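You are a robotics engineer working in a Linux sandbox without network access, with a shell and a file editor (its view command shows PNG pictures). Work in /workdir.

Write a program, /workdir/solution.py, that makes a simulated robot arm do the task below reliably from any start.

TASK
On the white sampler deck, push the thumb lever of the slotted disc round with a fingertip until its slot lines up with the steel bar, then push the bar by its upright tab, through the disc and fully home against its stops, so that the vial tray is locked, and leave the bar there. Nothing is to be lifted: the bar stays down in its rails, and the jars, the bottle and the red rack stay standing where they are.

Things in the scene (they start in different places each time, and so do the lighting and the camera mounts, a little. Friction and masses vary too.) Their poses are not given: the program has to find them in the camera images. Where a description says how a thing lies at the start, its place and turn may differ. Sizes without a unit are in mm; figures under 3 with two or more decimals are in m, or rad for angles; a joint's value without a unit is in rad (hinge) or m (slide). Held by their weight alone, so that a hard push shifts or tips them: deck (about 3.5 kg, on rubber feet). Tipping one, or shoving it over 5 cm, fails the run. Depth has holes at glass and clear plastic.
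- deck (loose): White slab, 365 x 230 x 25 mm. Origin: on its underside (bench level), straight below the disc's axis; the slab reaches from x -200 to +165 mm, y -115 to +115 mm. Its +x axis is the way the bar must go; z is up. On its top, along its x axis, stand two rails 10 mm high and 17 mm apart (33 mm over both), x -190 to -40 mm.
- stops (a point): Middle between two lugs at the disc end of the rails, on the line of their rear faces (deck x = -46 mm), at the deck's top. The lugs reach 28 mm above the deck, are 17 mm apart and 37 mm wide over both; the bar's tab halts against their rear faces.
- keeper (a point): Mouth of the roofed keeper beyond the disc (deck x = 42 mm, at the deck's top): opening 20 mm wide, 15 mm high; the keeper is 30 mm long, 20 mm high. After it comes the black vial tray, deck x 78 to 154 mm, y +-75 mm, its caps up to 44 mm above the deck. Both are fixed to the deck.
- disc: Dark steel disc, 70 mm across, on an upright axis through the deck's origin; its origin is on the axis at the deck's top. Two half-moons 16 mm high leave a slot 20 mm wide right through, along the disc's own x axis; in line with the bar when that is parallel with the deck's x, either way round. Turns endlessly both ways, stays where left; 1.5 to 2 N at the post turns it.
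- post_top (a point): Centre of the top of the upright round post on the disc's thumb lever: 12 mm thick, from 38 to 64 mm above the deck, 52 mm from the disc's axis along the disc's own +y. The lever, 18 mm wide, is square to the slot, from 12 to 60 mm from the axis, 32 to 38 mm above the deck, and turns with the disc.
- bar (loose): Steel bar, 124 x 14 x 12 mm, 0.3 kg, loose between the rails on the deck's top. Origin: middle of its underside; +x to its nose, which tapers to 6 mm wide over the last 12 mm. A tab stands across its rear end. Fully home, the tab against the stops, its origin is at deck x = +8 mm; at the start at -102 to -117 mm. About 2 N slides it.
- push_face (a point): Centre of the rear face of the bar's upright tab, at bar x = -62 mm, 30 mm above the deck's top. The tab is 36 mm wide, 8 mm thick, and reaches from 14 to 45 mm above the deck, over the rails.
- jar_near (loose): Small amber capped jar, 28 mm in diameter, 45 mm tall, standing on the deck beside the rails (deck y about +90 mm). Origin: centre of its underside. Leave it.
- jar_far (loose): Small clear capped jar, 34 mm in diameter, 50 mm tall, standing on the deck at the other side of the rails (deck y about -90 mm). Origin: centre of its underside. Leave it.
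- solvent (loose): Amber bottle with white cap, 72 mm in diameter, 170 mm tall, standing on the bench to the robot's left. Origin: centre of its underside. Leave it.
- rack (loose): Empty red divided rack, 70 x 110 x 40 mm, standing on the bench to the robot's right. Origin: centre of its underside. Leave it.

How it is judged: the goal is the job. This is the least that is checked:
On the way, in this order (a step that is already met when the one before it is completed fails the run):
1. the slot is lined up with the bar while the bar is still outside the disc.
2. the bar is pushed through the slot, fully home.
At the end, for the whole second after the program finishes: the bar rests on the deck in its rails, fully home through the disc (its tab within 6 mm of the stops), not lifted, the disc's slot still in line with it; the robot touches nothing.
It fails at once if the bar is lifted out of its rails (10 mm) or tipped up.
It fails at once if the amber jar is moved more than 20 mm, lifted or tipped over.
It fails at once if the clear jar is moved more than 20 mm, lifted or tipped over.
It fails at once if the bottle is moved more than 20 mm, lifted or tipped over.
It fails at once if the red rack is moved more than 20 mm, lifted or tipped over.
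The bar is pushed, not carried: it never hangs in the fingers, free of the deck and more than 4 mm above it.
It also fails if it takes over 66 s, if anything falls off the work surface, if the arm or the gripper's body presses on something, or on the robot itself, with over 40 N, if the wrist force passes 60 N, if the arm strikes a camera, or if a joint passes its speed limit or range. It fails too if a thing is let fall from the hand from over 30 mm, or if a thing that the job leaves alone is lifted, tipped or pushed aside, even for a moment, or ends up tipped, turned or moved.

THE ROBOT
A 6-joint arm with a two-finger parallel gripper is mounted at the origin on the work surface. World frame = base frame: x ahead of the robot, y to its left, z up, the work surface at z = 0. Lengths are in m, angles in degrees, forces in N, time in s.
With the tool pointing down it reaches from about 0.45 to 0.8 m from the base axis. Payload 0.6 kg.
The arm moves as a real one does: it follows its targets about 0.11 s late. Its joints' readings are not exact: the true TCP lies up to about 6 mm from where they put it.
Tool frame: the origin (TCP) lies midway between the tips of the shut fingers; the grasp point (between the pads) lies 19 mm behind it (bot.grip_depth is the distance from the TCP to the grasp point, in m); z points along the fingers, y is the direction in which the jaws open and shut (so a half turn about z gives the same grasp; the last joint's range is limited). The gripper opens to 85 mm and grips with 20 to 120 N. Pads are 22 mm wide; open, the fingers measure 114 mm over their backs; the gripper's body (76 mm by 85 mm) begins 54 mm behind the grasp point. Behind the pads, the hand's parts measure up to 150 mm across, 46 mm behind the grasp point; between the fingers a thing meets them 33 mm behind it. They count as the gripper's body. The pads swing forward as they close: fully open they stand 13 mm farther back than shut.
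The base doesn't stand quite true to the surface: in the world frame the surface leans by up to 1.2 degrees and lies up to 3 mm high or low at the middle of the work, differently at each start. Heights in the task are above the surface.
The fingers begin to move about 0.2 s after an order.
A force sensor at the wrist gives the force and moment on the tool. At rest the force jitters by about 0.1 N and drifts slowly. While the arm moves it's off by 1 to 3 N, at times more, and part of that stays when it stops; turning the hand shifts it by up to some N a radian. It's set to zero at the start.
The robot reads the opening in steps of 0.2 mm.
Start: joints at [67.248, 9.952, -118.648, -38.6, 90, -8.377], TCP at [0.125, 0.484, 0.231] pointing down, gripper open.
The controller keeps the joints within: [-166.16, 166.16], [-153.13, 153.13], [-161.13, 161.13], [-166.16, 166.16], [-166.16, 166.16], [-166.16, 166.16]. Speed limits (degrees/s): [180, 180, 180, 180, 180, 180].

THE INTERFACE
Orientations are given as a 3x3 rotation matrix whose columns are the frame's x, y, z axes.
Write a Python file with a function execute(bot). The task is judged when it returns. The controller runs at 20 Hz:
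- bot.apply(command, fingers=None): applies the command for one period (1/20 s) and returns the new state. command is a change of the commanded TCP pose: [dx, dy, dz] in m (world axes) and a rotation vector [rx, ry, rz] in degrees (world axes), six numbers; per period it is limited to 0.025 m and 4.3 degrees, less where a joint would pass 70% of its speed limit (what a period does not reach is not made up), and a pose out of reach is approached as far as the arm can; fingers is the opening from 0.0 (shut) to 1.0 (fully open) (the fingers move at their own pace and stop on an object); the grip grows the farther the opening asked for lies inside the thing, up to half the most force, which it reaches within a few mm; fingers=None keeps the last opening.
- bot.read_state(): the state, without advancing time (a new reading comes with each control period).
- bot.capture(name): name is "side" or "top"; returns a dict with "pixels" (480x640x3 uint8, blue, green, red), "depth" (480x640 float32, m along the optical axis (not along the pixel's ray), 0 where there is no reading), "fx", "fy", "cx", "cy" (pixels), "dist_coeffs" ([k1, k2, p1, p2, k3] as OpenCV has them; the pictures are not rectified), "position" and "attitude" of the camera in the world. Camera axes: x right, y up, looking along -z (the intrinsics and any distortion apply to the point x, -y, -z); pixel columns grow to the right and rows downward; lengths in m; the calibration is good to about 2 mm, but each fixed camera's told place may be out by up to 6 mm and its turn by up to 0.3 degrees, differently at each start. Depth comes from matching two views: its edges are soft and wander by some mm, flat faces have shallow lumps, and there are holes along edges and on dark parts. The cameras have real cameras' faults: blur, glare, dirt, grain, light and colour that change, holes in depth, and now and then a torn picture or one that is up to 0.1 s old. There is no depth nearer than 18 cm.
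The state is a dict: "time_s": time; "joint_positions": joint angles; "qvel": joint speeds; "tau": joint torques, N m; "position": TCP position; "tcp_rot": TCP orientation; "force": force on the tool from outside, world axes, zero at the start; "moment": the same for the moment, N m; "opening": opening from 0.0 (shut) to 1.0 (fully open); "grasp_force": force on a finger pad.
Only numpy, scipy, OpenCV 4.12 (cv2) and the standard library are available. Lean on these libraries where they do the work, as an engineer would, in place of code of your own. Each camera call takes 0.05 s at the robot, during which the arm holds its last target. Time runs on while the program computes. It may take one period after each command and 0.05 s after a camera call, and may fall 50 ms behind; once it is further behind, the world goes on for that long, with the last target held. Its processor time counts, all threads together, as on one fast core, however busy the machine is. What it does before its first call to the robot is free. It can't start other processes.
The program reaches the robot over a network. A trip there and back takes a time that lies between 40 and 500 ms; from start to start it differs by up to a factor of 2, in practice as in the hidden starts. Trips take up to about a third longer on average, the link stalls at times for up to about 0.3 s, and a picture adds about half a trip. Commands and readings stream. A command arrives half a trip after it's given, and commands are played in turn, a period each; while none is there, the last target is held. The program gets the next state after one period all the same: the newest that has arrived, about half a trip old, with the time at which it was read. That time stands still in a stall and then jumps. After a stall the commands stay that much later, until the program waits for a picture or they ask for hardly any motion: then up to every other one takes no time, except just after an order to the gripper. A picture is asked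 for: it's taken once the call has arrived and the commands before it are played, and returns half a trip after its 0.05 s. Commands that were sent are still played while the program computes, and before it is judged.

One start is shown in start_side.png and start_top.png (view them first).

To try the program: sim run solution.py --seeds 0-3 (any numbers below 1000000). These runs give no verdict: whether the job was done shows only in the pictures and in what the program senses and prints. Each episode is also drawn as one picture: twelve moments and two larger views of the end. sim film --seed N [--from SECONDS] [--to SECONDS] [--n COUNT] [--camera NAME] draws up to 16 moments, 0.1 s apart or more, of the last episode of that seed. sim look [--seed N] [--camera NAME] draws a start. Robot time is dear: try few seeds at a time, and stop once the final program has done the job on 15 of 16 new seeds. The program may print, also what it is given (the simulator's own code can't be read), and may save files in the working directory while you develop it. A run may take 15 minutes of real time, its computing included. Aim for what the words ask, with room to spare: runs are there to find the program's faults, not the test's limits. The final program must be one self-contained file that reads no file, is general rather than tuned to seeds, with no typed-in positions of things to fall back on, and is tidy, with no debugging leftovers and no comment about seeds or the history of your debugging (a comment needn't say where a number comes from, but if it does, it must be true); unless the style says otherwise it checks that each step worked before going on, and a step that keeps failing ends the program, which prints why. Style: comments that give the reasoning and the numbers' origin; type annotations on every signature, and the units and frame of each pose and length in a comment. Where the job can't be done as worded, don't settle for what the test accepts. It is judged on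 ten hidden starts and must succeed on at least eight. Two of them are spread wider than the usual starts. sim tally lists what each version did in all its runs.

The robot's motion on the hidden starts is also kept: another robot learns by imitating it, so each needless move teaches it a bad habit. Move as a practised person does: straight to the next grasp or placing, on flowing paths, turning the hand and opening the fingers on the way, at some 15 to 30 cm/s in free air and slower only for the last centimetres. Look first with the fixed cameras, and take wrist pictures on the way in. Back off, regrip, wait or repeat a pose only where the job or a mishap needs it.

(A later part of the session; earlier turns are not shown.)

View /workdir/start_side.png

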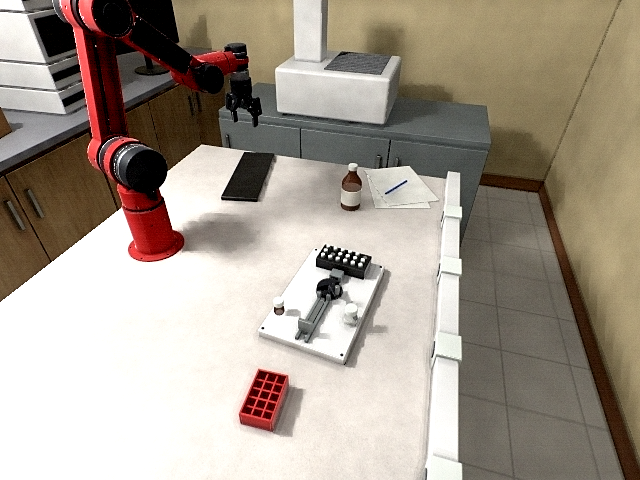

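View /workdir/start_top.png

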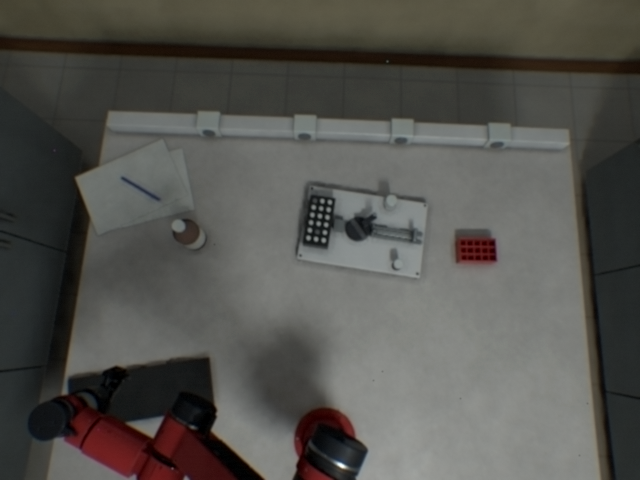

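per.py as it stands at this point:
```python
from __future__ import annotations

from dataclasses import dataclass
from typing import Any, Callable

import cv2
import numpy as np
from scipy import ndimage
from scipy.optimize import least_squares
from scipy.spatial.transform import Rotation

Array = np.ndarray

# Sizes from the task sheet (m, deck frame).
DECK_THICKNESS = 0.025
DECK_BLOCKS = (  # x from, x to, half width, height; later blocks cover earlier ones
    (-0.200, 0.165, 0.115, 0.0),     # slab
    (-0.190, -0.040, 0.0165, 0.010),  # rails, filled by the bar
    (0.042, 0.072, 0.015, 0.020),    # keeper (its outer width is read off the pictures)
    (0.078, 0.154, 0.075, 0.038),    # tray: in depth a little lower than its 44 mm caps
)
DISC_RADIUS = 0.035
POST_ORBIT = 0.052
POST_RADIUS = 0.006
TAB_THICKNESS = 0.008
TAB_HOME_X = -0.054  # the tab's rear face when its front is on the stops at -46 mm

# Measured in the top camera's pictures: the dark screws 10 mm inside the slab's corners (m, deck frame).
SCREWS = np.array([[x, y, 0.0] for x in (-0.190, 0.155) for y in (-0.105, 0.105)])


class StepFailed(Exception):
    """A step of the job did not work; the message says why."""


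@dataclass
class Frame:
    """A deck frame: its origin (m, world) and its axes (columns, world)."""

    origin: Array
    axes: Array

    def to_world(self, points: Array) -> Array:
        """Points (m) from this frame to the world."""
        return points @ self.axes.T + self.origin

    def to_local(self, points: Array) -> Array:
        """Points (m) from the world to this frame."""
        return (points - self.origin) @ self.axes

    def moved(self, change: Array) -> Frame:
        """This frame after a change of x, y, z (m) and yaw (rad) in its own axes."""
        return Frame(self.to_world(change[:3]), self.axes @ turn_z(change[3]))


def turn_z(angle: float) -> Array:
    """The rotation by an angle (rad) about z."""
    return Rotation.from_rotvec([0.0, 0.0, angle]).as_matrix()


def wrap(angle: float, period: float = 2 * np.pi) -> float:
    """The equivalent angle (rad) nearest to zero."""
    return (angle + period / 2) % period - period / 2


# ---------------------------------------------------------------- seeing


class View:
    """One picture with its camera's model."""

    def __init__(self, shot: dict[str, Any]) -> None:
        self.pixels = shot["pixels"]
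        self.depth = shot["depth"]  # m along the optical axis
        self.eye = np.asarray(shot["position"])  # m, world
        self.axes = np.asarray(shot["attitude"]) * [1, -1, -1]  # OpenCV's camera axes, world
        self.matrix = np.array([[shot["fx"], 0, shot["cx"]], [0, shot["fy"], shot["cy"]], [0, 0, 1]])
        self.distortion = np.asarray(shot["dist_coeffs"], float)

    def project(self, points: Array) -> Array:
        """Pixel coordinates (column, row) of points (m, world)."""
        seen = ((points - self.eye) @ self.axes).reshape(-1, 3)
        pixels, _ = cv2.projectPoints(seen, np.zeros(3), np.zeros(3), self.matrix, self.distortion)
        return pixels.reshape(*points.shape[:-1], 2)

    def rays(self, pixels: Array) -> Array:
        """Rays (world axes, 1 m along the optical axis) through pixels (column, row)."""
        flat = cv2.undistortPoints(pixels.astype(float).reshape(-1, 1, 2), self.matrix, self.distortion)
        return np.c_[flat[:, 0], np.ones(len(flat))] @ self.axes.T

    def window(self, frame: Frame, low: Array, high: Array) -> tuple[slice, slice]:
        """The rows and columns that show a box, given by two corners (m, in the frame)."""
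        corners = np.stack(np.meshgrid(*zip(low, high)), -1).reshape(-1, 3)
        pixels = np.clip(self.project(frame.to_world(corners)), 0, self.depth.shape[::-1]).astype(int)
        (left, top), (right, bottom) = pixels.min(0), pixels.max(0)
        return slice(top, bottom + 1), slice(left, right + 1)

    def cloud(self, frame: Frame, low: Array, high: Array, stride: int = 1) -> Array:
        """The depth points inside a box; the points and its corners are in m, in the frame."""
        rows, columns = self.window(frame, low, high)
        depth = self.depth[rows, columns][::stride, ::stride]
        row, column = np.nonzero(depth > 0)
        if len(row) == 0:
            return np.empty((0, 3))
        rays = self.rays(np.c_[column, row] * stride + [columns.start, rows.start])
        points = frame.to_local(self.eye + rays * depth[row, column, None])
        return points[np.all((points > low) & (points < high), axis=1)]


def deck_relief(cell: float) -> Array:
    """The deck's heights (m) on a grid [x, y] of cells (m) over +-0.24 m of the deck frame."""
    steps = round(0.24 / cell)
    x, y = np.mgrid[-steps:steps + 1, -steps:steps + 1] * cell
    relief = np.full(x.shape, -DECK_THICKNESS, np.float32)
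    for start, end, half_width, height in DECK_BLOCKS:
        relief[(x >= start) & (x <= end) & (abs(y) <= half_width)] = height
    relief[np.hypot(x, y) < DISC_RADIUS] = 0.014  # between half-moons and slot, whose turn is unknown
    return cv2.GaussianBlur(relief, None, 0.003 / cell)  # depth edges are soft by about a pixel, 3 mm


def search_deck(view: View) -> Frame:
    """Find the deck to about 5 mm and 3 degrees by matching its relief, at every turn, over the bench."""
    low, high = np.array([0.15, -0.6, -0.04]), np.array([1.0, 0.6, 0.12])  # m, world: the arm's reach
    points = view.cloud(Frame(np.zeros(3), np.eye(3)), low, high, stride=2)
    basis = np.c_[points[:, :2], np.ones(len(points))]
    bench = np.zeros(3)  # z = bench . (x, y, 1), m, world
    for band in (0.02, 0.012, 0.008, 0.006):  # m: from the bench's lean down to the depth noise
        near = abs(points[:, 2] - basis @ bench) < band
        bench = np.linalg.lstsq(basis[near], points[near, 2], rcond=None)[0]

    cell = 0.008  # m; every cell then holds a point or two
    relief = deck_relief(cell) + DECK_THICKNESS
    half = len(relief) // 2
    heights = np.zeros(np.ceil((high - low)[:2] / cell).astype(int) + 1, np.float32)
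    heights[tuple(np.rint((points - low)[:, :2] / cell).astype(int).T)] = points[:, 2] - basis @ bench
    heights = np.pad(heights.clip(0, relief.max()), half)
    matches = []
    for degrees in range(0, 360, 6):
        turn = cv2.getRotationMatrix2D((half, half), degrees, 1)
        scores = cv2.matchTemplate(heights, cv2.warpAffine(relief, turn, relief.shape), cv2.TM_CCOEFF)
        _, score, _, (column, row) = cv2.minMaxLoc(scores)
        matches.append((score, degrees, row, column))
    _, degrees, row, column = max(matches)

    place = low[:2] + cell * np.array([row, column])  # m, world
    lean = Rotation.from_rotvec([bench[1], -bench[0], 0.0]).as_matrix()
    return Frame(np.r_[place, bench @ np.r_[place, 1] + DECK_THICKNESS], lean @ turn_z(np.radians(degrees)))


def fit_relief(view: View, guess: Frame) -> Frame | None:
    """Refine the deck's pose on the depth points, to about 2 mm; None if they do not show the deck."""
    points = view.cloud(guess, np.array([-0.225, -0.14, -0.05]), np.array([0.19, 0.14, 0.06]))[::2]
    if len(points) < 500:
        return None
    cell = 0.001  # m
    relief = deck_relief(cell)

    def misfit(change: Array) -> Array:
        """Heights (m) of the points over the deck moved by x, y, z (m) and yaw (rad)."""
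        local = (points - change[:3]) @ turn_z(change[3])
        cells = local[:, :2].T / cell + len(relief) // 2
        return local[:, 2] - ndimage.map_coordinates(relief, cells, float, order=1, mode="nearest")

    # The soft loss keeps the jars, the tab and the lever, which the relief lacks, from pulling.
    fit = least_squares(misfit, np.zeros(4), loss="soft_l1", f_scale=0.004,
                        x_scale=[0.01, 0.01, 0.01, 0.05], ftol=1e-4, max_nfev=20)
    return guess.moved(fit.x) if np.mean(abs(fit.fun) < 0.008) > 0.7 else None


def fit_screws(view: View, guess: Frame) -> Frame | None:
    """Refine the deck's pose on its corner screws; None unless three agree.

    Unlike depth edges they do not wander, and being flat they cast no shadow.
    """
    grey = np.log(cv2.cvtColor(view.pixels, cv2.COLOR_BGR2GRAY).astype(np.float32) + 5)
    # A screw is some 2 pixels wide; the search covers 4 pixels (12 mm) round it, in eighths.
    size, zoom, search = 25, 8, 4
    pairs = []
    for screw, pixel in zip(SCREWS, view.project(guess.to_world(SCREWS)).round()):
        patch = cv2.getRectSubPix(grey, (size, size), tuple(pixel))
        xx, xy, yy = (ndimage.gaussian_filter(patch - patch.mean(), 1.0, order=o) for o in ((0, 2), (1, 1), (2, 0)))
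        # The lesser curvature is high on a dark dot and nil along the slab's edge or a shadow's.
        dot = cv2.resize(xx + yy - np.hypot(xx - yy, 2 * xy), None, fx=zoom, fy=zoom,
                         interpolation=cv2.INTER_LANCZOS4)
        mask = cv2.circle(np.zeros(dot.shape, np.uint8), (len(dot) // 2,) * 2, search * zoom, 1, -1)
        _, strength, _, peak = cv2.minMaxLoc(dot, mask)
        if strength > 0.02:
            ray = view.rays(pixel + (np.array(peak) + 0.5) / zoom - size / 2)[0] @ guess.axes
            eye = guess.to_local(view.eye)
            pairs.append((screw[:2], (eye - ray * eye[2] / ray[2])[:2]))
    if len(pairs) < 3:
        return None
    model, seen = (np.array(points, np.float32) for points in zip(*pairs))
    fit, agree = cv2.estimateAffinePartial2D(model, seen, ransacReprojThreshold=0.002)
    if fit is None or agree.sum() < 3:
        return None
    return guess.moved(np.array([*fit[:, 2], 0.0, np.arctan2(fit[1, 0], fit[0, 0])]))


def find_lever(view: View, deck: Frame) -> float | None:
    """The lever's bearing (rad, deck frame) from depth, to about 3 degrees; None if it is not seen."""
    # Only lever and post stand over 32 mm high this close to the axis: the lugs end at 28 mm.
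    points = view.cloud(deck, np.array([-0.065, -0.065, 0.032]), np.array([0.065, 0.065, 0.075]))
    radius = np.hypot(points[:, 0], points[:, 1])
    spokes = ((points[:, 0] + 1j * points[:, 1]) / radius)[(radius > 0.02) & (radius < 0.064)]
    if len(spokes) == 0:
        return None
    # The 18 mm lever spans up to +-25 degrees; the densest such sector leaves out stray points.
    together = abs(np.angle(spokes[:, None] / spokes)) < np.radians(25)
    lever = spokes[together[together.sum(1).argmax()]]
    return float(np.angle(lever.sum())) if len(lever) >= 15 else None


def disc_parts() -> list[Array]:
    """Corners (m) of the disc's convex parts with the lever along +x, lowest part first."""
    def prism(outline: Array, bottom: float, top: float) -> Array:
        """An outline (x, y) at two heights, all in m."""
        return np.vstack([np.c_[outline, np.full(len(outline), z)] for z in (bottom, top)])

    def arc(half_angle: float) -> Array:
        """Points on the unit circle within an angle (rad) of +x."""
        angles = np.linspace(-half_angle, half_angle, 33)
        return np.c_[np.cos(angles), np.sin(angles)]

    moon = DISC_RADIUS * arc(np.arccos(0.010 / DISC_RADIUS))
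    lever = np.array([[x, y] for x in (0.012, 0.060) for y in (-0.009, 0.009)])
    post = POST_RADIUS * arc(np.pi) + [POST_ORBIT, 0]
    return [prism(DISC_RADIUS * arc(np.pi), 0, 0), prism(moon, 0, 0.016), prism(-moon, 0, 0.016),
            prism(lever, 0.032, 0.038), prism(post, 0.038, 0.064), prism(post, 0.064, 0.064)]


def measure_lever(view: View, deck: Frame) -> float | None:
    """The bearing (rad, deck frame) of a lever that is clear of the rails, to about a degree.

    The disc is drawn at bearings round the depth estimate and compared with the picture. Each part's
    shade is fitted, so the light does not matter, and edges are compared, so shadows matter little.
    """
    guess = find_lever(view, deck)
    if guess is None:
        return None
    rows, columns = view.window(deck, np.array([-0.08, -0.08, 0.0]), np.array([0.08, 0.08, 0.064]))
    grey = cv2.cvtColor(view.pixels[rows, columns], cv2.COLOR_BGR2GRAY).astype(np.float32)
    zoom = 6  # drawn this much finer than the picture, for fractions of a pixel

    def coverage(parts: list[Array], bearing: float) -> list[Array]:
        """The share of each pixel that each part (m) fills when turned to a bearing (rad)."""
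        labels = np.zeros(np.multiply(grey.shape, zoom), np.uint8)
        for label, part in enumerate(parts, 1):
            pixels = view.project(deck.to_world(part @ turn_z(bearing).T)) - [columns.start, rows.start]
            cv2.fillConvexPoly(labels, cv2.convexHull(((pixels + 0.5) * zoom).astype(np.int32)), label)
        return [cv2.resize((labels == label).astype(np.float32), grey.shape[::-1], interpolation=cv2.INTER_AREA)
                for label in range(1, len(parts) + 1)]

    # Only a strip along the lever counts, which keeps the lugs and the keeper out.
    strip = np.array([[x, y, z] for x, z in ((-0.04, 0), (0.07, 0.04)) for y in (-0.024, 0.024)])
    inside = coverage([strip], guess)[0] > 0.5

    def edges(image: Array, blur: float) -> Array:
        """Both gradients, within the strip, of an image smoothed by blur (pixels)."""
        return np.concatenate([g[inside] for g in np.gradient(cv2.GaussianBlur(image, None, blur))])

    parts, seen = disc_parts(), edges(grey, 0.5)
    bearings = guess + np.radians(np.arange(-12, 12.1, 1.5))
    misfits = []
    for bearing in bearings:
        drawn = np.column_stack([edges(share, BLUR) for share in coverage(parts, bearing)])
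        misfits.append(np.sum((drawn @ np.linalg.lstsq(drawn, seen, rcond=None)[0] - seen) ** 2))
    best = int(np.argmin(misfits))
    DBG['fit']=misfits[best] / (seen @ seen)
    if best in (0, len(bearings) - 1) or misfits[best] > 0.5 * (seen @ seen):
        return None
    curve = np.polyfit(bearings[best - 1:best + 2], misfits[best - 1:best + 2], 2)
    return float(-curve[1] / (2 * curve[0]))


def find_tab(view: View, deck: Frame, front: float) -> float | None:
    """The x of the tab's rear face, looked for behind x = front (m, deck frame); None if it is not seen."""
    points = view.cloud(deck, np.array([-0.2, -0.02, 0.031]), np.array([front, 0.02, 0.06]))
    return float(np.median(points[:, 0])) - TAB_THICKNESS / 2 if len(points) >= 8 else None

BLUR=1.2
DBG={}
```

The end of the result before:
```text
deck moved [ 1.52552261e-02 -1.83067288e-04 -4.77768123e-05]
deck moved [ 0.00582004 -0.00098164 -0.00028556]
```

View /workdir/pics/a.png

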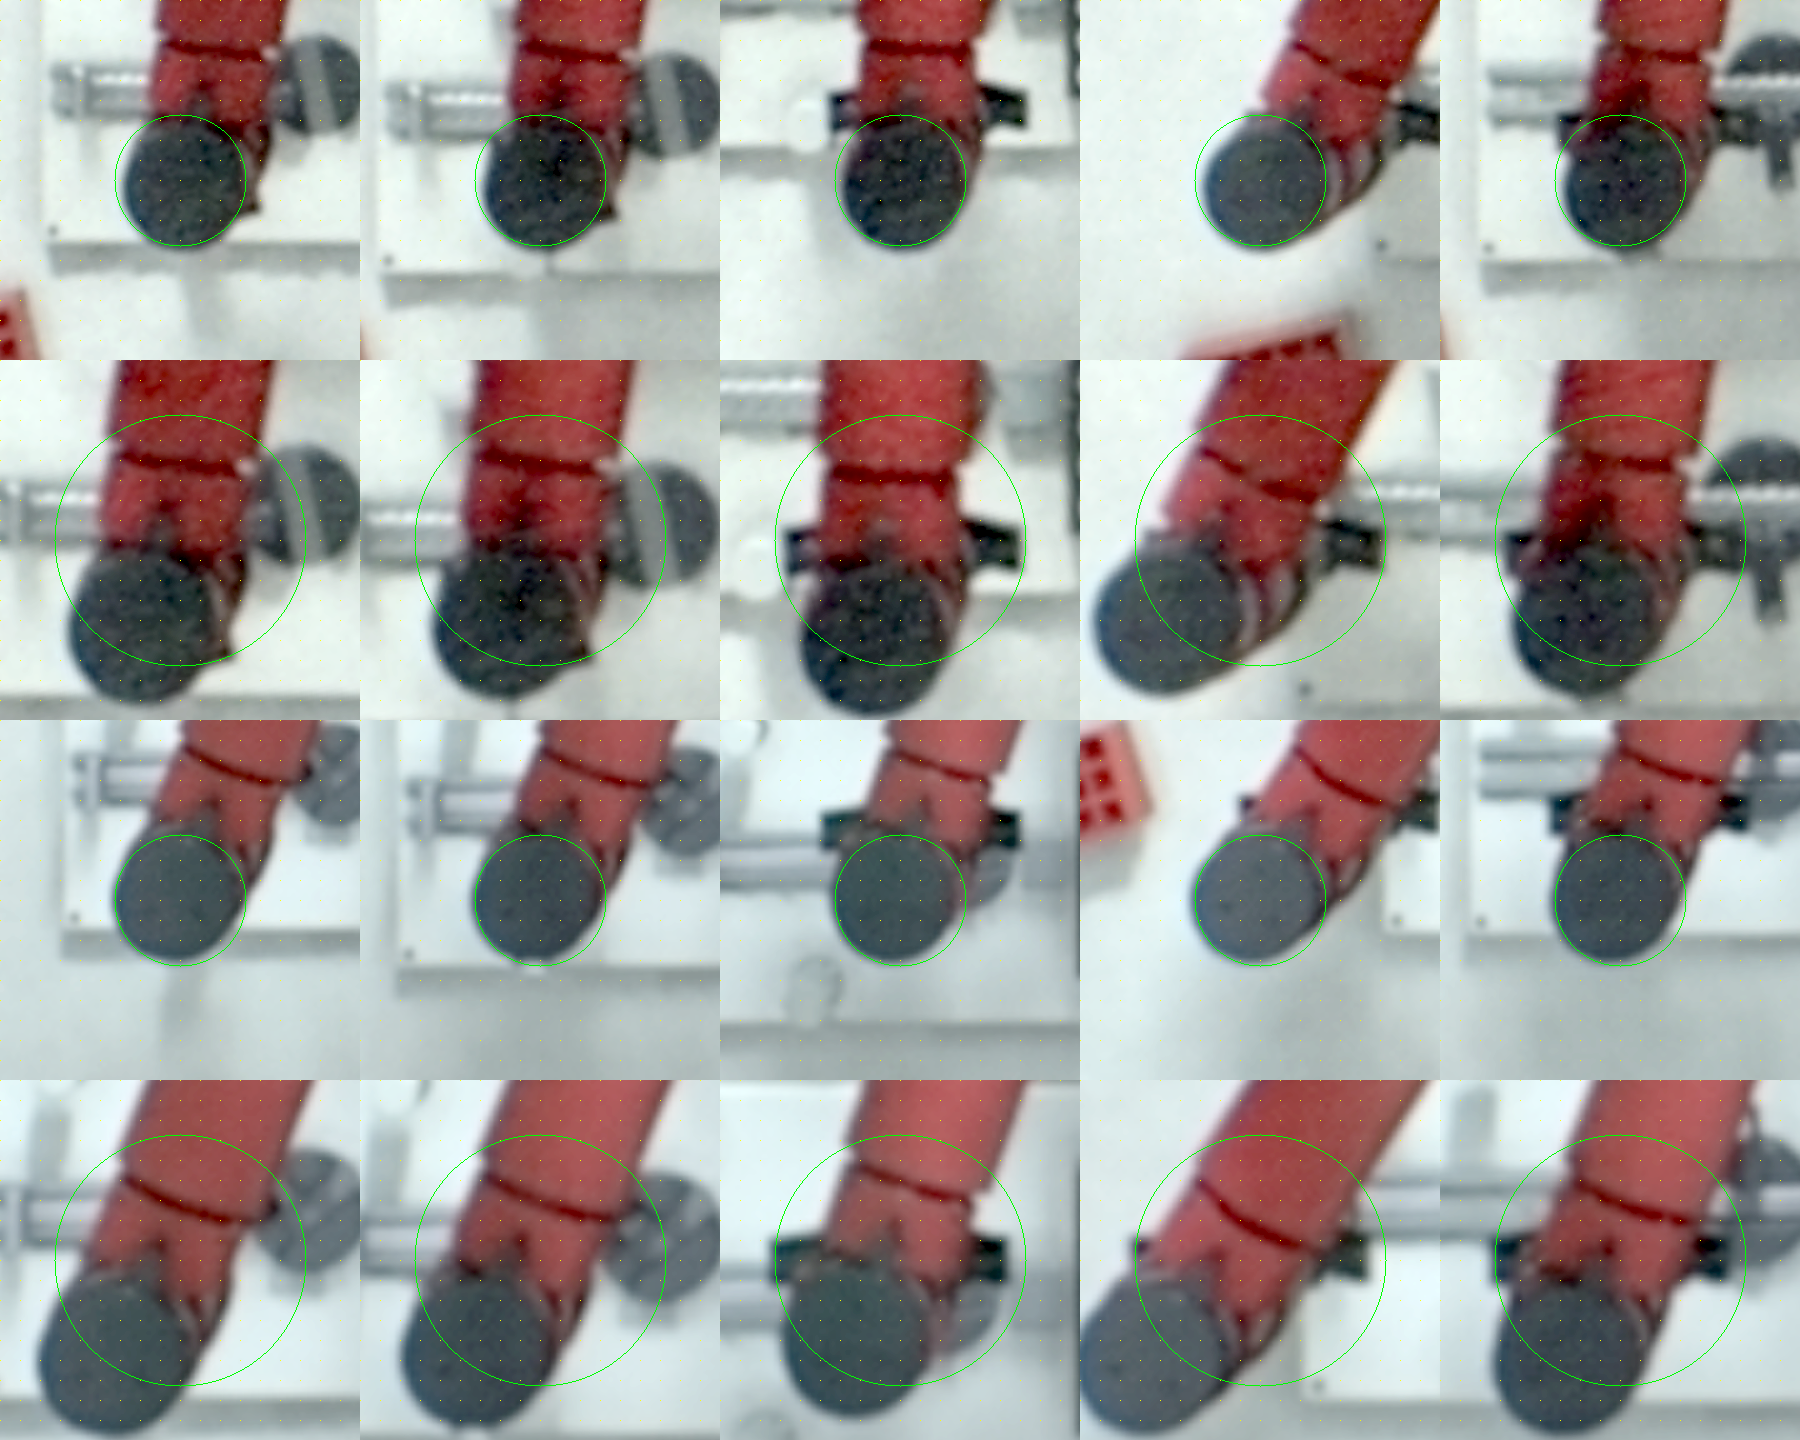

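```bash
cd /workdir; cat > t3.py <<'E'
import per,pickle,time
from per import *
np.set_printoptions(suppress=True,linewidth=200,precision=1)
rows=[]
for n,off in(('e450',1.5),('e577',-6)):
    o,R,log,shots=pickle.load(open(f'data/{n}.pkl','rb'))
    v=View(shots[0][1]);k=fit_screws(v,fit_relief(v,search_deck(v)))
    print([find_tab(View(s[1]),k,-.1) for s in shots[:4]])
    v=View(shots[-1][1]);e=fit_relief(v,k);e=fit_screws(v,e) or e;print(k.to_local(e.origin)*1e3,find_tab(v,e,-.03))
    for p,_,s in log:
        q=k.to_local(s['position'])*1e3+[off,0,0]
        if q[2]<40 and s['time_s']>shots[4][4]['time_s'] and s['time_s']<shots[5][4]['time_s'] and (q[0]<-160 or q[0]>-80):print('%.2f'%s['time_s'],q,s['force']@k.axes,round(s['opening'],3))
    r=[]
    for i,c in((4,2),(5,2),(6,2),(6,1)):
        v=View(shots[i][c]);u,w=v.project(k.to_world(np.array([-.17 if i==4 else -.05,0,.04]))).astype(int)
        r.append((255*(cv2.resize(v.pixels[w-35:w+25,u-30:u+30],None,fx=8,fy=8,interpolation=cv2.INTER_CUBIC)/255)**.55).astype(np.uint8))
    rows.append(np.hstack(r))
cv2.imwrite('pics/a.png',np.vstack(rows))
E
python3 t3.py
cat > tear.py <<'E'
import numpy as np,cv2
def execute(bot):
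    F=np.array([bot.capture('top')['pixels'] for i in range(60)]);G=F.mean(3);G/=G.mean((1,2),keepdims=True);M=np.median(G,0)
    e=np.array([(abs(cv2.blur(g-M,(3,3)))>.1).sum() for g in G]);print(e)
    i=e.argmax();cv2.imwrite('pics/tear.png',np.hstack([F[i].mean(2),128+300*(G[i]-M)]).clip(0,255).astype(np.uint8))
E
sim run tear.py --seeds 1
```

View /workdir/pics/a.png

View /workdir/pics/tear.png

```text
[-0.16892034017715984, -0.1702146248278977, -0.16814450423122296, -0.16999776430313202]
[15.3 -0.2 -0. ] -0.056292532825049105
16.11 [-184.6   -0.6   30.1] [-0.3  0.5  0.1] 0.0
16.15 [-184.6   -0.6   30.1] [-0.1  0.4 -0. ] 0.0
16.18 [-184.6   -0.6   30.1] [-0.2  0.4 -0.1] 0.0
16.23 [-184.6   -0.6   30.1] [-0.1  0.4  0.1] 0.0
16.32 [-184.6   -0.6   30.1] [-0.   0.3  0. ] 0.0
16.35 [-184.6   -0.6   30.1] [0.  0.3 0. ] 0.0
16.43 [-184.    -0.6   30.1] [-0.5  0.1  0. ] 0.0
16.48 [-182.    -0.5   29.9] [-0.6 -0.   0.1] 0.0
16.53 [-180.1   -0.3   29.7] [-0.5 -0.7 -0.7] -0.0
16.58 [-178.3   -0.4   29.7] [-1.2  0.1  0. ] -0.0
16.61 [-177.3   -0.4   29.7] [-1.3  0.5  0.1] -0.0
16.65 [-175.6   -0.3   29.6] [-1.5  0.   0.4] -0.0
16.73 [-172.5   -0.3   29.7] [-1.7  0.3 -0.2] -0.0
16.75 [-171.5   -0.3   29.7] [-1.5  0.2  0.2] -0.0
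16.79 [-170.    -0.2   29.7] [-3.4  0.7 -0.3] -0.0
16.79 [-170.    -0.2   29.7] [-3.4  0.7 -0.3] -0.0
16.79 [-170.    -0.2   29.7] [-3.4  0.7 -0.3] -0.0
16.98 [-162.3   -0.1   29.8] [-1.   0.1 -1.1] -0.0
17.03 [-161.1   -0.1   29.8] [-1.3 -0.3 -1.4] -0.0
17.06 [-160.9   -0.1   29.9] [-1.4 -0.2 -1. ] -0.0
17.11 [-160.8   -0.1   29.9] [-2.6  0.2 -1.3] -0.0
19.16 [-79.5   0.8  30.1] [-1.5 -0.9  1.2] -0.0
19.23 [-76.5   0.8  30.1] [-1.9 -1.4  1.2] -0.0
19.27 [-74.9   0.9  30.1] [-2.1 -1.4  1.2] -0.0
19.32 [-72.9   0.9  30.1] [-1.7 -1.1  1.3] -0.0
19.37 [-71.2   0.9  30.1] [-1.8 -1.3  1.2] -0.0
19.42 [-69.2   1.   30.1] [-1.9 -1.2  0.9] -0.0
19.45 [-67.9   1.   30.1] [-1.5 -1.3  1.2] -0.0
19.52 [-66.1   1.   30.2] [-5.  -1.8  0.8] -0.0
19.57 [-65.9   1.1  30.3] [-10.1  -1.7  -0.3] -0.0
19.62 [-65.7   1.1  30.4] [-14.4  -1.9  -1. ] -0.0
19.68 [-65.6   1.2  30.5] [-18.2  -1.6  -1. ] -0.0
19.73 [-64.1   1.3  30.5] [-18.7  -0.9  -0.1] -0.0
19.78 [-61.6   1.4  30.5] [-16.1  -0.4   0.9] -0.0
19.83 [-59.1   1.5  30.5] [-15.2  -0.2   1. ] -0.0
19.88 [-57.5   1.5  30.4] [-15.4   0.1   1. ] -0.0
19.92 [-56.1   1.5  30.5] [-16.6   0.1   0.6] -0.0
19.97 [-54.4   1.5  30.4] [-15.3  -0.    0.6] -0.0
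[-0.17333634604063128, -0.17299545930053623, -0.17306317283599126, -0.1726288580390874]
[ 6.7 -0.2 -0.3] -0.05378404743775182
16.21 [-197.2   -5.3   28.8] [-0.6 -0.1 -0.5] 0.0
16.26 [-197.2   -5.3   28.8] [-0.6 -0.1 -0.2] 0.0
16.30 [-197.2   -5.3   28.8] [-0.6 -0.2 -0.3] 0.0
16.33 [-197.2   -5.3   28.8] [-0.5 -0.  -0.3] 0.0
16.40 [-197.2   -5.3   28.8] [-0.6  0.1 -0.3] 0.0
16.45 [-197.1   -5.3   28.8] [-0.7  0.1 -0.4] 0.0
16.49 [-196.6   -5.5   28.9] [-1.   0.1 -0.4] 0.0
16.55 [-194.6   -5.5   28.5] [-0.8 -0.1 -0.6] 0.0
16.61 [-192.    -5.2   28. ] [-0.1  0.2 -0.6] 0.0
16.66 [-189.8   -5.1   28. ] [-0.5  0.4 -0.5] 0.0
16.71 [-187.9   -5.3   28.3] [-0.9  0.1 -0.2] 0.0
16.75 [-186.2   -5.4   28.5] [-0.8  0.1 -0.6] 0.0
16.78 [-184.9   -5.4   28.6] [-0.4 -0.  -0.6] 0.0
16.86 [-182.2   -5.3   28.7] [-0.5 -0.1 -0.8] -0.0
16.91 [-180.3   -5.2   28.8] [-0.3  0.  -0.5] -0.0
16.96 [-178.3   -5.2   28.8] [-0.3 -0.1 -0.3] -0.0
16.98 [-177.5   -5.2   28.8] [-1.   0.1 -0.7] -0.0
17.01 [-176.6   -5.2   28.8] [-0.8 -0.1 -0.4] -0.0
17.06 [-175.1   -5.2   28.8] [-1.  -0.2 -0.6] -0.0
17.15 [-171.5   -5.2   28.9] [-0.9 -0.2 -0.8] -0.0
17.20 [-169.5   -5.2   28.9] [-0.6 -0.3 -0.7] -0.0
17.26 [-167.2   -5.2   28.9] [-1.2 -0.1 -1.1] -0.0
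17.31 [-165.1   -5.2   28.9] [-1.  -0.2 -0.8] -0.0
17.36 [-163.1   -5.2   28.9] [-1.2  0.2 -0.6] -0.0
17.39 [-161.8   -5.2   28.9] [-1.   0.2 -0.7] -0.0
19.46 [-79.9  -5.   29. ] [-1.5  0.   1.4] -0.0
19.51 [-77.9  -5.   29. ] [-2.  -0.3  1.3] -0.0
19.56 [-75.9  -5.   29. ] [-1.5 -0.5  1.7] -0.0
19.57 [-75.2  -5.   29. ] [-1.6 -0.2  1.8] -0.0
19.62 [-73.5  -5.   29. ] [-1.7  0.   1.9] -0.0
19.71 [-69.9  -4.9  29. ] [-1.6 -0.2  1.8] -0.0
19.75 [-68.2  -4.9  28.9] [-1.5 -0.1  1.9] -0.0
19.80 [-66.1  -4.7  28.8] [-1.7 -0.3  1.7] -0.0
19.85 [-65.4  -4.5  29. ] [-5.5 -0.5  0.3] -0.0
19.91 [-65.1  -4.2  29.1] [-9.3 -1.2 -0.7] -0.0
19.96 [-64.9  -4.   29.3] [-12.8  -1.2  -1.5] -0.0
20.01 [-64.7  -3.8  29.5] [-15.5  -1.5  -2. ] -0.0
20.06 [-64.3  -3.6  29.7] [-17.3  -0.9  -2.3] -0.0
20.11 [-62.5  -3.5  29.7] [-17.2  -0.2  -1.9] -0.0
20.16 [-60.1  -3.6  29.6] [-14.3   0.8  -0.2] -0.0
20.18 [-59.2  -3.6  29.6] [-13.7   0.7   0.2] -0.0
20.22 [-58.4  -3.7  29.6] [-12.9   0.8   0.3] -0.0
seed 1: ran (16.26 s, 1.09 s of it while the program computed)
  peaks (forces smoothed over 0.04 s; joint_speed as a share of its limit): {'wrist_N': 0.03, 'joint_speed': 0.0}
  printed:
    [0 0 0 0 0 0 0 0 0 0 0 0 0 0 0 0 0 0 0 0 0 0 0 0 0 0 0 0 0 0 0 0 0 0 0 0 0
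     0 0 0 0 0 0 0 0 0 0 0 0 0 0 0 0 0 0 0 0 0 0 0]
1 run
```

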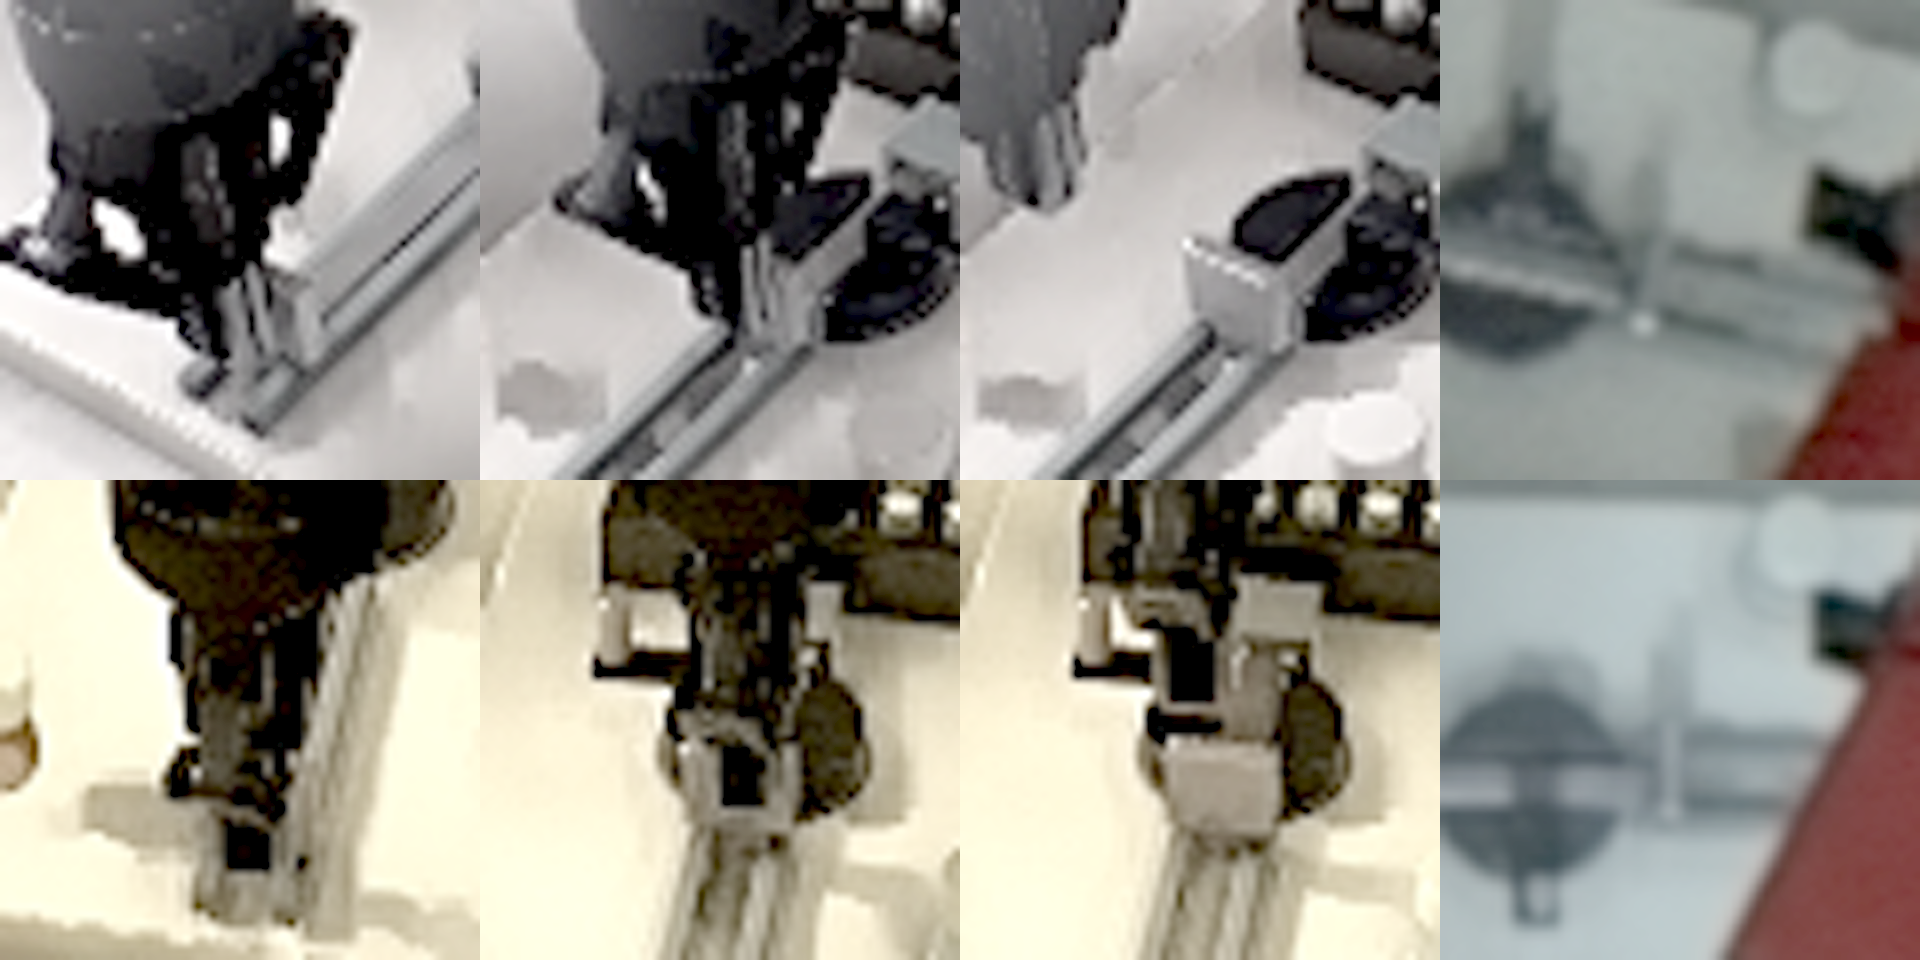

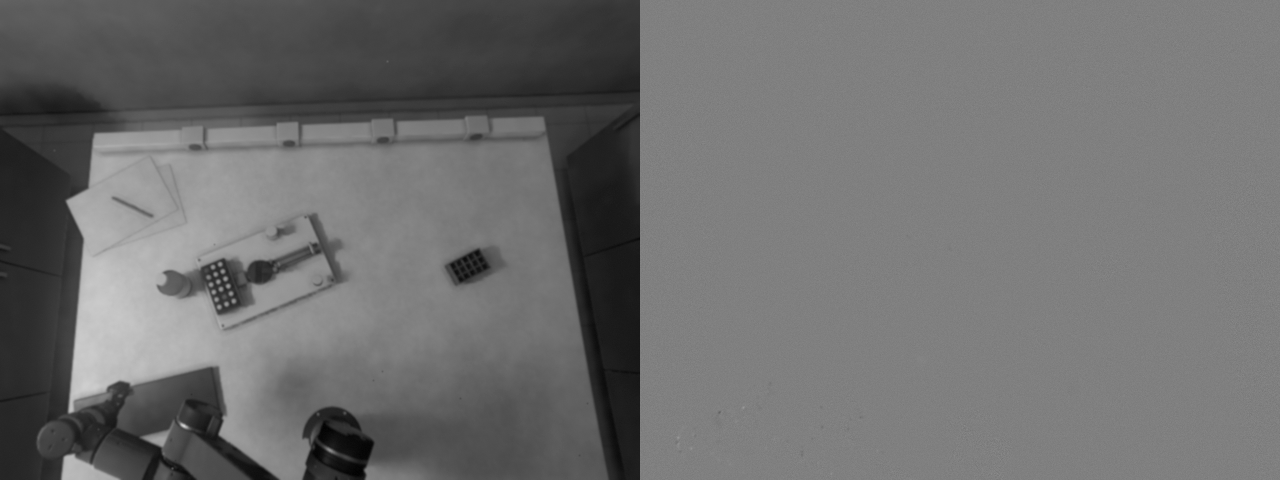

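```bash
cd /workdir; python3 - <<'E'
s=open('per.py').read()
s=s.replace("\nBLUR=1.2\nDBG={}\n","").replace("    DBG['fit']=misfits[best] / (seen @ seen)\n","").replace("edges(share, BLUR) for share in coverage(parts, bearing)])","edges(share, 1.1) for share in coverage(parts, bearing)])  # with the lens's blur")
s=s.replace("from scipy.optimize","from scipy.interpolate import BPoly\nfrom scipy.optimize").replace("Any, Callable","Any, Callable, TypeVar").replace("Array = np.ndarray\n",'Array = np.ndarray\nT = TypeVar("T")\n')
s=s.replace('''

class StepFailed''','''
# The shut hand, measured in the top camera's pictures and from contact positions (m, tool frame).
CAP_BACK, CAP_RADIUS = 0.283, 0.030  # the round black cap that ends the wrist
KNUCKLE_BACK, KNUCKLE_REACH = 0.100, 0.059  # the outer ends of the finger linkages, along y
PAD_THICKNESS = 0.0065  # from the TCP to the back of a fingertip, along y
RIB_THICKNESS = 0.013  # the same to the rib on the finger's back, which starts some 13 mm up

START_TCP = np.array([0.125, 0.484, 0.231])  # m, world; from the robot's sheet

# Heights of the TCP (m, deck frame).
POST_PUSH_Z = 0.057  # 7 mm below the post's top: midway between missing it and meeting it with the rib
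TAB_PUSH_Z = 0.025  # the rib is well on the tab, and the tip 15 mm over the rails
HOVER_Z = 0.085  # clears the post, the deck's tallest thing, by 21 mm

# Speeds (m/s).
FREE_SPEED, NEAR_SPEED, PUSH_SPEED, SEAT_SPEED = 0.28, 0.10, 0.06, 0.02

# A 14 mm bar in a 20 mm slot 67 mm long is free within 5.1 degrees.
ALIGNED = np.radians(3.5)
ATTEMPTS = 3


class StepFailed''')
s+='''

def measure_hand(view: View, tool: Frame) -> Array | None:
    """How far (m, world axes) the top camera sees the hand from its reading, tool; None if it is not seen.

    The arm hides the fingers from above. The wrist cap is always in sight, but far enough up for an
    unread tilt to matter, so the knuckles correct it along the tool's y when they stick out.
    """
    points = view.cloud(tool, np.array([-0.015, -0.015, -CAP_BACK - 0.02]), np.array([0.015, 0.015, -CAP_BACK + 0.02]))
    if len(points) < 15:
        return None
    offset = np.array([0.0, 0.0, np.median(points[:, 2]) + CAP_BACK])  # m, tool frame
    grey = cv2.cvtColor(view.pixels, cv2.COLOR_BGR2GRAY).astype(np.float32)

    def sample(image: Array, places: Array) -> Array:
        """An image's values at places (m, tool frame)."""
        pixels = view.project(tool.to_world(places))
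        return ndimage.map_coordinates(image, [pixels[..., 1], pixels[..., 0]], order=1, mode="nearest")

    def contrast(outline: Array, outward: Array, shifts: Array) -> Array:
        """For each shift, the mean step in brightness across an outline (all in m, tool frame)."""
        places = outline + shifts[:, None]
        return np.mean(sample(grey, places + 0.002 * outward) - sample(grey, places - 0.002 * outward), axis=1)

    # Only the rim's far side is the outline: the wrist shows below the near side, and the link joins it.
    angles = np.radians(np.arange(0, 360, 8))
    outward = np.c_[np.cos(angles), np.sin(angles), 0 * angles]
    base = tool.to_local(np.zeros(3))
    outward = outward[(outward @ tool.to_local(view.eye) < 0) & (outward @ base < 0.3 * np.hypot(*base[:2]))]
    rim = CAP_RADIUS * outward - [0, 0, CAP_BACK]
    for step, count in ((0.002, 9), (0.0004, 5)):  # +-18 mm covers the camera's and the arm's errors
        shifts = offset + step * np.mgrid[-count:count + 1, -count:count + 1, 0:1].reshape(3, -1).T
        scores = contrast(rim, outward, shifts)
        offset, rim_contrast = shifts[scores.argmax()], scores.max()
    if rim_contrast < 8:  # grey levels; several times the grain
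        return None

    ends = []
    for side in (np.array([0.0, 1.0, 0.0]), np.array([0.0, -1.0, 0.0])):
        edge = KNUCKLE_REACH * side + np.linspace([-0.007, 0, -KNUCKLE_BACK], [0.007, 0, -KNUCKLE_BACK], 9)
        inner = edge + offset - 0.006 * side
        depth = cv2.dilate(view.depth, np.ones((2, 2)))
        hidden = sample(depth, inner) < (tool.to_world(inner) - view.eye) @ view.axes[:, 2] - 0.05
        hidden &= sample((depth > 0).astype(np.float32), inner) > 0.999
        slides = np.linspace(-0.005, 0.005, 41)  # m
        scores = contrast(edge, side, offset + np.outer(slides, [0, 1, 0]))
        if hidden.mean() < 0.4 and 0 < scores.argmax() < len(slides) - 1 and scores.max() > 0.3 * rim_contrast:
            ends.append(slides[scores.argmax()])
    return tool.axes @ (offset + [0, np.mean(ends) if ends else 0, 0])


# ---------------------------------------------------------------- moving


class Blocked(StepFailed):
    """The hand met a force that the job does not call for."""


def curve(*controls: Array) -> Array:
    """Poses along the Bezier curve of control poses (x, y, z in m, yaw in rad); two give a line."""
    return BPoly(np.array(controls, float)[:, None], [0, 1])(np.linspace(0, 1, 100))


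def schedule(legs: list[tuple[Array, float]]) -> Array:
    """One pose per period along legs of (poses, top speed in m/s), from rest to rest, easing round bends."""
    acceleration = 0.6  # m/s^2
    turn_rate = np.radians(75)  # rad/s; the controller cuts off at 86 degrees/s
    poses = np.vstack([path for path, _ in legs])
    limit = np.concatenate([np.full(len(path), speed) for path, speed in legs])
    distinct = np.r_[True, np.linalg.norm(np.diff(poses[:, :3], axis=0), axis=1) > 1e-7]
    poses, limit = poses[distinct], limit[distinct]
    steps = np.diff(poses, axis=0)
    lengths = np.linalg.norm(steps[:, :3], axis=1)
    bends = np.linalg.norm(np.diff(steps[:, :3] / lengths[:, None], axis=0), axis=1)  # rad
    limit[1:] = np.minimum(limit[1:], turn_rate * lengths / (abs(steps[:, 3]) + 1e-12))
    limit[1:-1] = np.minimum(limit[1:-1], np.sqrt(acceleration * lengths[1:] / (bends + 1e-12)))
    limit[[0, -1]] = 0
    # The fastest profile from which every limit can still be met: v^2 = v0^2 + 2 a s.
    along = np.r_[0, np.cumsum(lengths)]
    speed = np.sqrt(np.min(limit ** 2 + 2 * acceleration * abs(along[:, None] - along), axis=1))
    times = np.r_[0, np.cumsum(2 * lengths / (speed[1:] + speed[:-1]))]
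    ticks = np.linspace(0, times[-1], int(np.ceil(times[-1] * 20)) + 1)[1:]
    return np.column_stack([np.interp(ticks, times, column) for column in poses.T])


class Arm:
    """The arm, with its fingers shut and pointing down at the deck.

    A pose is the TCP's x, y, z (m) and the yaw of the tool's y axis (rad) in self.deck: the deck frame
    as the arm must be told it, which is some mm from where any one camera sees it.
    """

    DOWN = np.array([[0.0, 1.0, 0.0], [1.0, 0.0, 0.0], [0.0, 0.0, -1.0]])  # the tool's axes at yaw 0

    def __init__(self, bot: Any, deck: Frame) -> None:
        self.bot, self.deck = bot, deck
        # Commands are increments, so the target (m, world) is tracked here. Until its first move the
        # arm reads up to 10 mm and 1.2 degrees off its target, which is the stated start pose.
        tool = self.tool()
        at_start = np.linalg.norm(tool.origin - START_TCP) < 0.015
        level = turn_z(np.arctan2(tool.axes[1, 1], tool.axes[0, 1])) @ self.DOWN
        self.target = Frame(START_TCP, level) if at_start else tool
        # Either finger's back can push. With the tool's x away from the base the last joint is
        # mid-range at yaw 0, and has room for the quarter turn either way.
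        outward = (deck.axes @ self.DOWN)[:, 0] @ deck.origin > 0
        self.down = self.DOWN if outward else turn_z(np.pi) @ self.DOWN

    def tool(self) -> Frame:
        """The tool frame by the joints' readings."""
        state = self.bot.read_state()
        return Frame(np.asarray(state["position"]), np.asarray(state["tcp_rot"]))

    def force(self) -> Array:
        """The force on the tool (N, deck axes)."""
        return np.asarray(self.bot.read_state()["force"]) @ self.deck.axes

    def pose(self) -> Array:
        """The commanded pose."""
        turn = self.deck.axes.T @ self.target.axes @ self.down.T
        return np.r_[self.deck.to_local(self.target.origin), np.arctan2(turn[1, 0], turn[0, 0])]

    def command(self, pose: Array) -> None:
        """Send a pose as this period's target."""
        target = Frame(self.deck.to_world(pose[:3]), self.deck.axes @ turn_z(pose[3]) @ self.down)
        turn = Rotation.from_matrix(target.axes @ self.target.axes.T).as_rotvec(degrees=True)
        self.bot.apply(np.r_[target.origin - self.target.origin, turn], fingers=0.0)
        self.target = target

    def settle(self, periods: int = 4) -> None:
        """Let the arm, which runs 0.11 s late, reach its target."""
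        for _ in range(periods):
            self.bot.apply(np.zeros(6))

    def follow(self, *legs: tuple[Array, float]) -> None:
        """Flow through legs of (poses, top speed in m/s); back off and raise Blocked on a hard contact."""
        poses, unloaded = schedule(list(legs)), self.force()
        for index, pose in enumerate(poses):
            self.command(pose)
            # The job takes 2 N and the sensor errs by 3 N; the deck was seen to slide at 15 N.
            force = self.force()
            if min(np.linalg.norm(force), np.linalg.norm(force - unloaded)) > 10:
                for earlier in poses[index::-2][:8]:  # the reading is some 8 periods behind the command
                    self.command(earlier)
                raise Blocked(f"the hand met {np.linalg.norm(force):.0f} N near deck {(pose[:3] * 1000).round()} mm")


# ---------------------------------------------------------------- the job


def behind_post(bearing: float, goal: float, sense: float, gap: float = 0.0, z: float = POST_PUSH_Z) -> Array:
    """The pose with the fingertip flat behind the post, a gap (m) from it, at height z (m, deck frame).

    The post is at a bearing on its way to the goal (rad, deck frame); sense is +1 for anticlockwise.
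    """
    place = turn_z(bearing) @ [POST_ORBIT, -sense * (POST_RADIUS + PAD_THICKNESS + gap), z]
    return np.r_[place, bearing - goal]


def behind_tab(tab_x: float, gap: float = 0.0, z: float = TAB_PUSH_Z) -> Array:
    """The pose with the finger a gap behind a tab at tab_x, at height z (all in m, deck frame)."""
    return np.array([tab_x - RIB_THICKNESS - gap, 0.0, z, 0.0])


def raised(pose: Array, z: float) -> Array:
    """The pose at another height z (m, deck frame)."""
    return np.r_[pose[:2], z, pose[3]]


class Job:
    """The steps of the job, and what is known of the scene."""

    def __init__(self, bot: Any) -> None:
        """Survey the scene while the arm is still out of the way."""
        self.bot = bot
        # The deck as the top camera sees it; the lever's bearing (rad) and the tab's x (m) in its frame.
        self.deck, self.lever, self.tab_x = self.look("the deck with its lever and bar", self.survey)
        # The two cameras err independently, so their mean is the better aim.
        side = fit_relief(View(bot.capture("side")), self.deck) or self.deck
        self.arm = Arm(bot, Frame((self.deck.origin + side.origin) / 2, self.deck.axes))

    def look(self, what: str, measure: Callable[[View], T | None]) -> T:
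        """Measure something in a top picture, taking another if the picture is at fault."""
        for _ in range(5):
            result = measure(View(self.bot.capture("top")))
            if result is not None:
                return result
        raise StepFailed(f"cannot make out {what}")

    @staticmethod
    def survey(view: View) -> tuple[Frame, float, float] | None:
        """The deck, the lever's bearing (rad) and the tab's x (m); None unless all are seen."""
        deck = fit_relief(view, search_deck(view))
        if deck is None:
            return None
        deck = fit_screws(view, deck) or deck
        lever, tab_x = find_lever(view, deck), find_tab(view, deck, front=-0.07)
        return None if lever is None or tab_x is None else (deck, lever, tab_x)

    def slot_error(self) -> float:
        """The slot's angle to the bar (rad); the lever is square to the slot."""
        return wrap(self.lever - np.pi / 2, np.pi)

    def register_hand(self) -> None:
        """See hand and deck with one camera, so that its error and the arm's drop out of the aim."""
        self.arm.settle()
        offset = self.look("the hand", lambda view: measure_hand(view, self.arm.tool()))  # m, world axes
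        self.arm.deck = Frame(self.deck.origin - offset, self.deck.axes)

    def fly_to(self, hover: Array) -> None:
        """Swing round the base to a pose over the deck, staying high until past the 170 mm bottle."""
        arm = self.arm
        start = arm.pose()
        ends = arm.deck.to_world(np.array([start[:3], hover[:3]]))[:, :2]  # m, world
        middle = ends.mean(0) * max(1.0, 0.5 / np.linalg.norm(ends.mean(0)))  # the chord cuts inside the reach
        via = np.r_[arm.deck.to_local(np.r_[middle, 0])[:2], start[2], (start[3] + hover[3]) / 2]
        arm.follow((curve(start, via, raised(hover, start[2]), hover), FREE_SPEED))

    def turn_disc(self, first: bool) -> None:
        """Push the post the short way round, the hand turning with it."""
        arm, error = self.arm, self.slot_error()
        goal, sense = self.lever - error, -np.sign(error)
        entry = behind_post(self.lever, goal, sense, gap=0.014)
        hover = raised(entry, HOVER_Z)
        if first:
            self.fly_to(hover)
        else:
            here = arm.pose()
            arm.follow((curve(here, raised(here, 0.06)), NEAR_SPEED),
                       (curve(raised(here, 0.06), raised(here, 0.11), raised(hover, 0.11), hover), FREE_SPEED))
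        self.register_hand()
        check = goal - sense * min(np.radians(10), abs(error) / 2)
        arc = np.array([behind_post(b, goal, sense) for b in np.linspace(self.lever, check, 100)])
        arm.follow((curve(arm.pose(), entry, entry, arc[0]), NEAR_SPEED), (arc, PUSH_SPEED))
        self.register_hand()
        arm.follow((curve(arm.pose(), behind_post(goal, goal, sense)), 0.04))
        arm.settle(2)

    def go_behind_tab(self) -> None:
        """Draw away from the post, hop over the tab and come down behind it."""
        here = self.arm.pose()
        entry = behind_tab(self.tab_x, gap=0.010)
        above = raised(entry, 0.055)
        away = here + [np.sign(here[0]) * 0.04, 0, 0, 0]
        self.arm.follow((curve(here, away, raised(entry, 0.09), above), FREE_SPEED), (curve(above, entry), NEAR_SPEED))

    def line_up_slot(self) -> None:
        """Turn the disc, and check it from behind the tab, where the arm no longer hides it."""
        self.turn_disc(True)
        self.go_behind_tab()
        self.lever = self.look("the lever", lambda view: measure_lever(view, self.deck))
        print(f"slot {np.degrees(self.slot_error()):+.1f} degrees from the bar's line")

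    def push_bar(self) -> None:
        """Push the bar home, draw back and check it."""
        arm = self.arm
        near, home = behind_tab(TAB_HOME_X, gap=0.005), behind_tab(TAB_HOME_X, gap=-0.002)
        arm.follow((curve(arm.pose(), near), PUSH_SPEED), (curve(near, home), SEAT_SPEED))
        arm.settle()
        here = arm.pose()
        arm.follow((curve(here, here - [0.04, 0, 0, 0], raised(here - [0.09, 0, 0, 0], HOVER_Z)), FREE_SPEED))
        self.tab_x = self.look("the tab", lambda view: find_tab(view, self.deck, front=-0.03))
        print(f"tab {(TAB_HOME_X - self.tab_x) * 1000:.1f} mm from its stops")


def execute(bot: Any) -> None:
    """Line the slot up with the bar, then push the bar home."""
    cv2.setNumThreads(1)  # every thread's time is charged
    try:
        job = Job(bot)
        job.line_up_slot()
        job.push_bar()
    except StepFailed as failure:
        print(f"stopped: {failure}")
'''
open('solution.py','w').write(s)
E
cat > mk.sh <<'E'
cat solution.py > dev.py; cat >> dev.py <<'X'

_ex=execute
class Rec:
    def __init__(s,b):s.b=b;s.log=[];s.shots=[]
    def read_state(s):return s.b.read_state()
    def apply(s,c,fingers=None):
        r=s.b.apply(c,fingers);s.log.append((np.array(c),r));return r
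    def capture(s,n):
        r=s.b.capture(n);s.shots.append((n,r,s.b.read_state(),len(s.log)));return r
def execute(bot):
    import pickle
    r=Rec(bot)
    try:_ex(r)
    finally:
        f='data/r%06d.pkl'%(r.shots[0][1]['position'][0]*1e6);pickle.dump((r.log,r.shots),open(f,'wb'));print(f,len(r.shots))
X
E
sh mk.sh; sim run dev.py --seeds 0-5
```

```text
seed 0: ran (13.78 s, 0.05 s of it while the program computed)
  peaks (forces smoothed over 0.04 s; joint_speed as a share of its limit): {'wrist_N': 9.73, 'joint_speed': 0.34}
  printed:
    slot +0.6 degrees from the bar's line
    tab -4.4 mm from its stops
    data/r277599.pkl 6
seed 1: ran (13.0 s, 0.06 s of it while the program computed)
  peaks (forces smoothed over 0.04 s; joint_speed as a share of its limit): {'wrist_N': 11.26, 'joint_speed': 0.38}
  printed:
    slot -2.5 degrees from the bar's line
    tab -0.1 mm from its stops
    data/r281302.pkl 6
seed 2: ran (14.14 s, 0.05 s of it while the program computed)
  peaks (forces smoothed over 0.04 s; joint_speed as a share of its limit): {'wrist_N': 6.89, 'joint_speed': 0.33}
  printed:
    slot +1.0 degrees from the bar's line
    tab -2.9 mm from its stops
    data/r266471.pkl 6
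seed 3: ran (13.73 s, 0.05 s of it while the program computed)
  peaks (forces smoothed over 0.04 s; joint_speed as a share of its limit): {'wrist_N': 3.9, 'joint_speed': 0.37}
  printed:
    slot +0.9 degrees from the bar's line
    tab -0.9 mm from its stops
    data/r258160.pkl 6
seed 4: ran (13.82 s, 0.05 s of it while the program computed)
  peaks (forces smoothed over 0.04 s; joint_speed as a share of its limit): {'wrist_N': 7.41, 'joint_speed': 0.34}
  printed:
    slot +0.5 degrees from the bar's line
    tab -1.7 mm from its stops
    data/r276119.pkl 6
seed 5: ran (10.98 s, 0.05 s of it while the program computed)
  peaks (forces smoothed over 0.04 s; joint_speed as a share of its limit): {'wrist_N': 18.17, 'joint_speed': 0.36}
  printed:
    slot +46.8 degrees from the bar's line
    stopped: the hand met 13 N near deck [-144.   -0.   25.] mm
    data/r270081.pkl 5
seed 0 drawn, picture: /workdir/pics/film_17_0.png
seed 1 drawn, picture: /workdir/pics/film_17_1.png
seed 2 drawn, picture: /workdir/pics/film_17_2.png
seed 3 drawn, picture: /workdir/pics/film_17_3.png
seed 4 drawn, picture: /workdir/pics/film_17_4.png
seed 5 drawn, picture: /workdir/pics/film_17_5.png
6 run
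```

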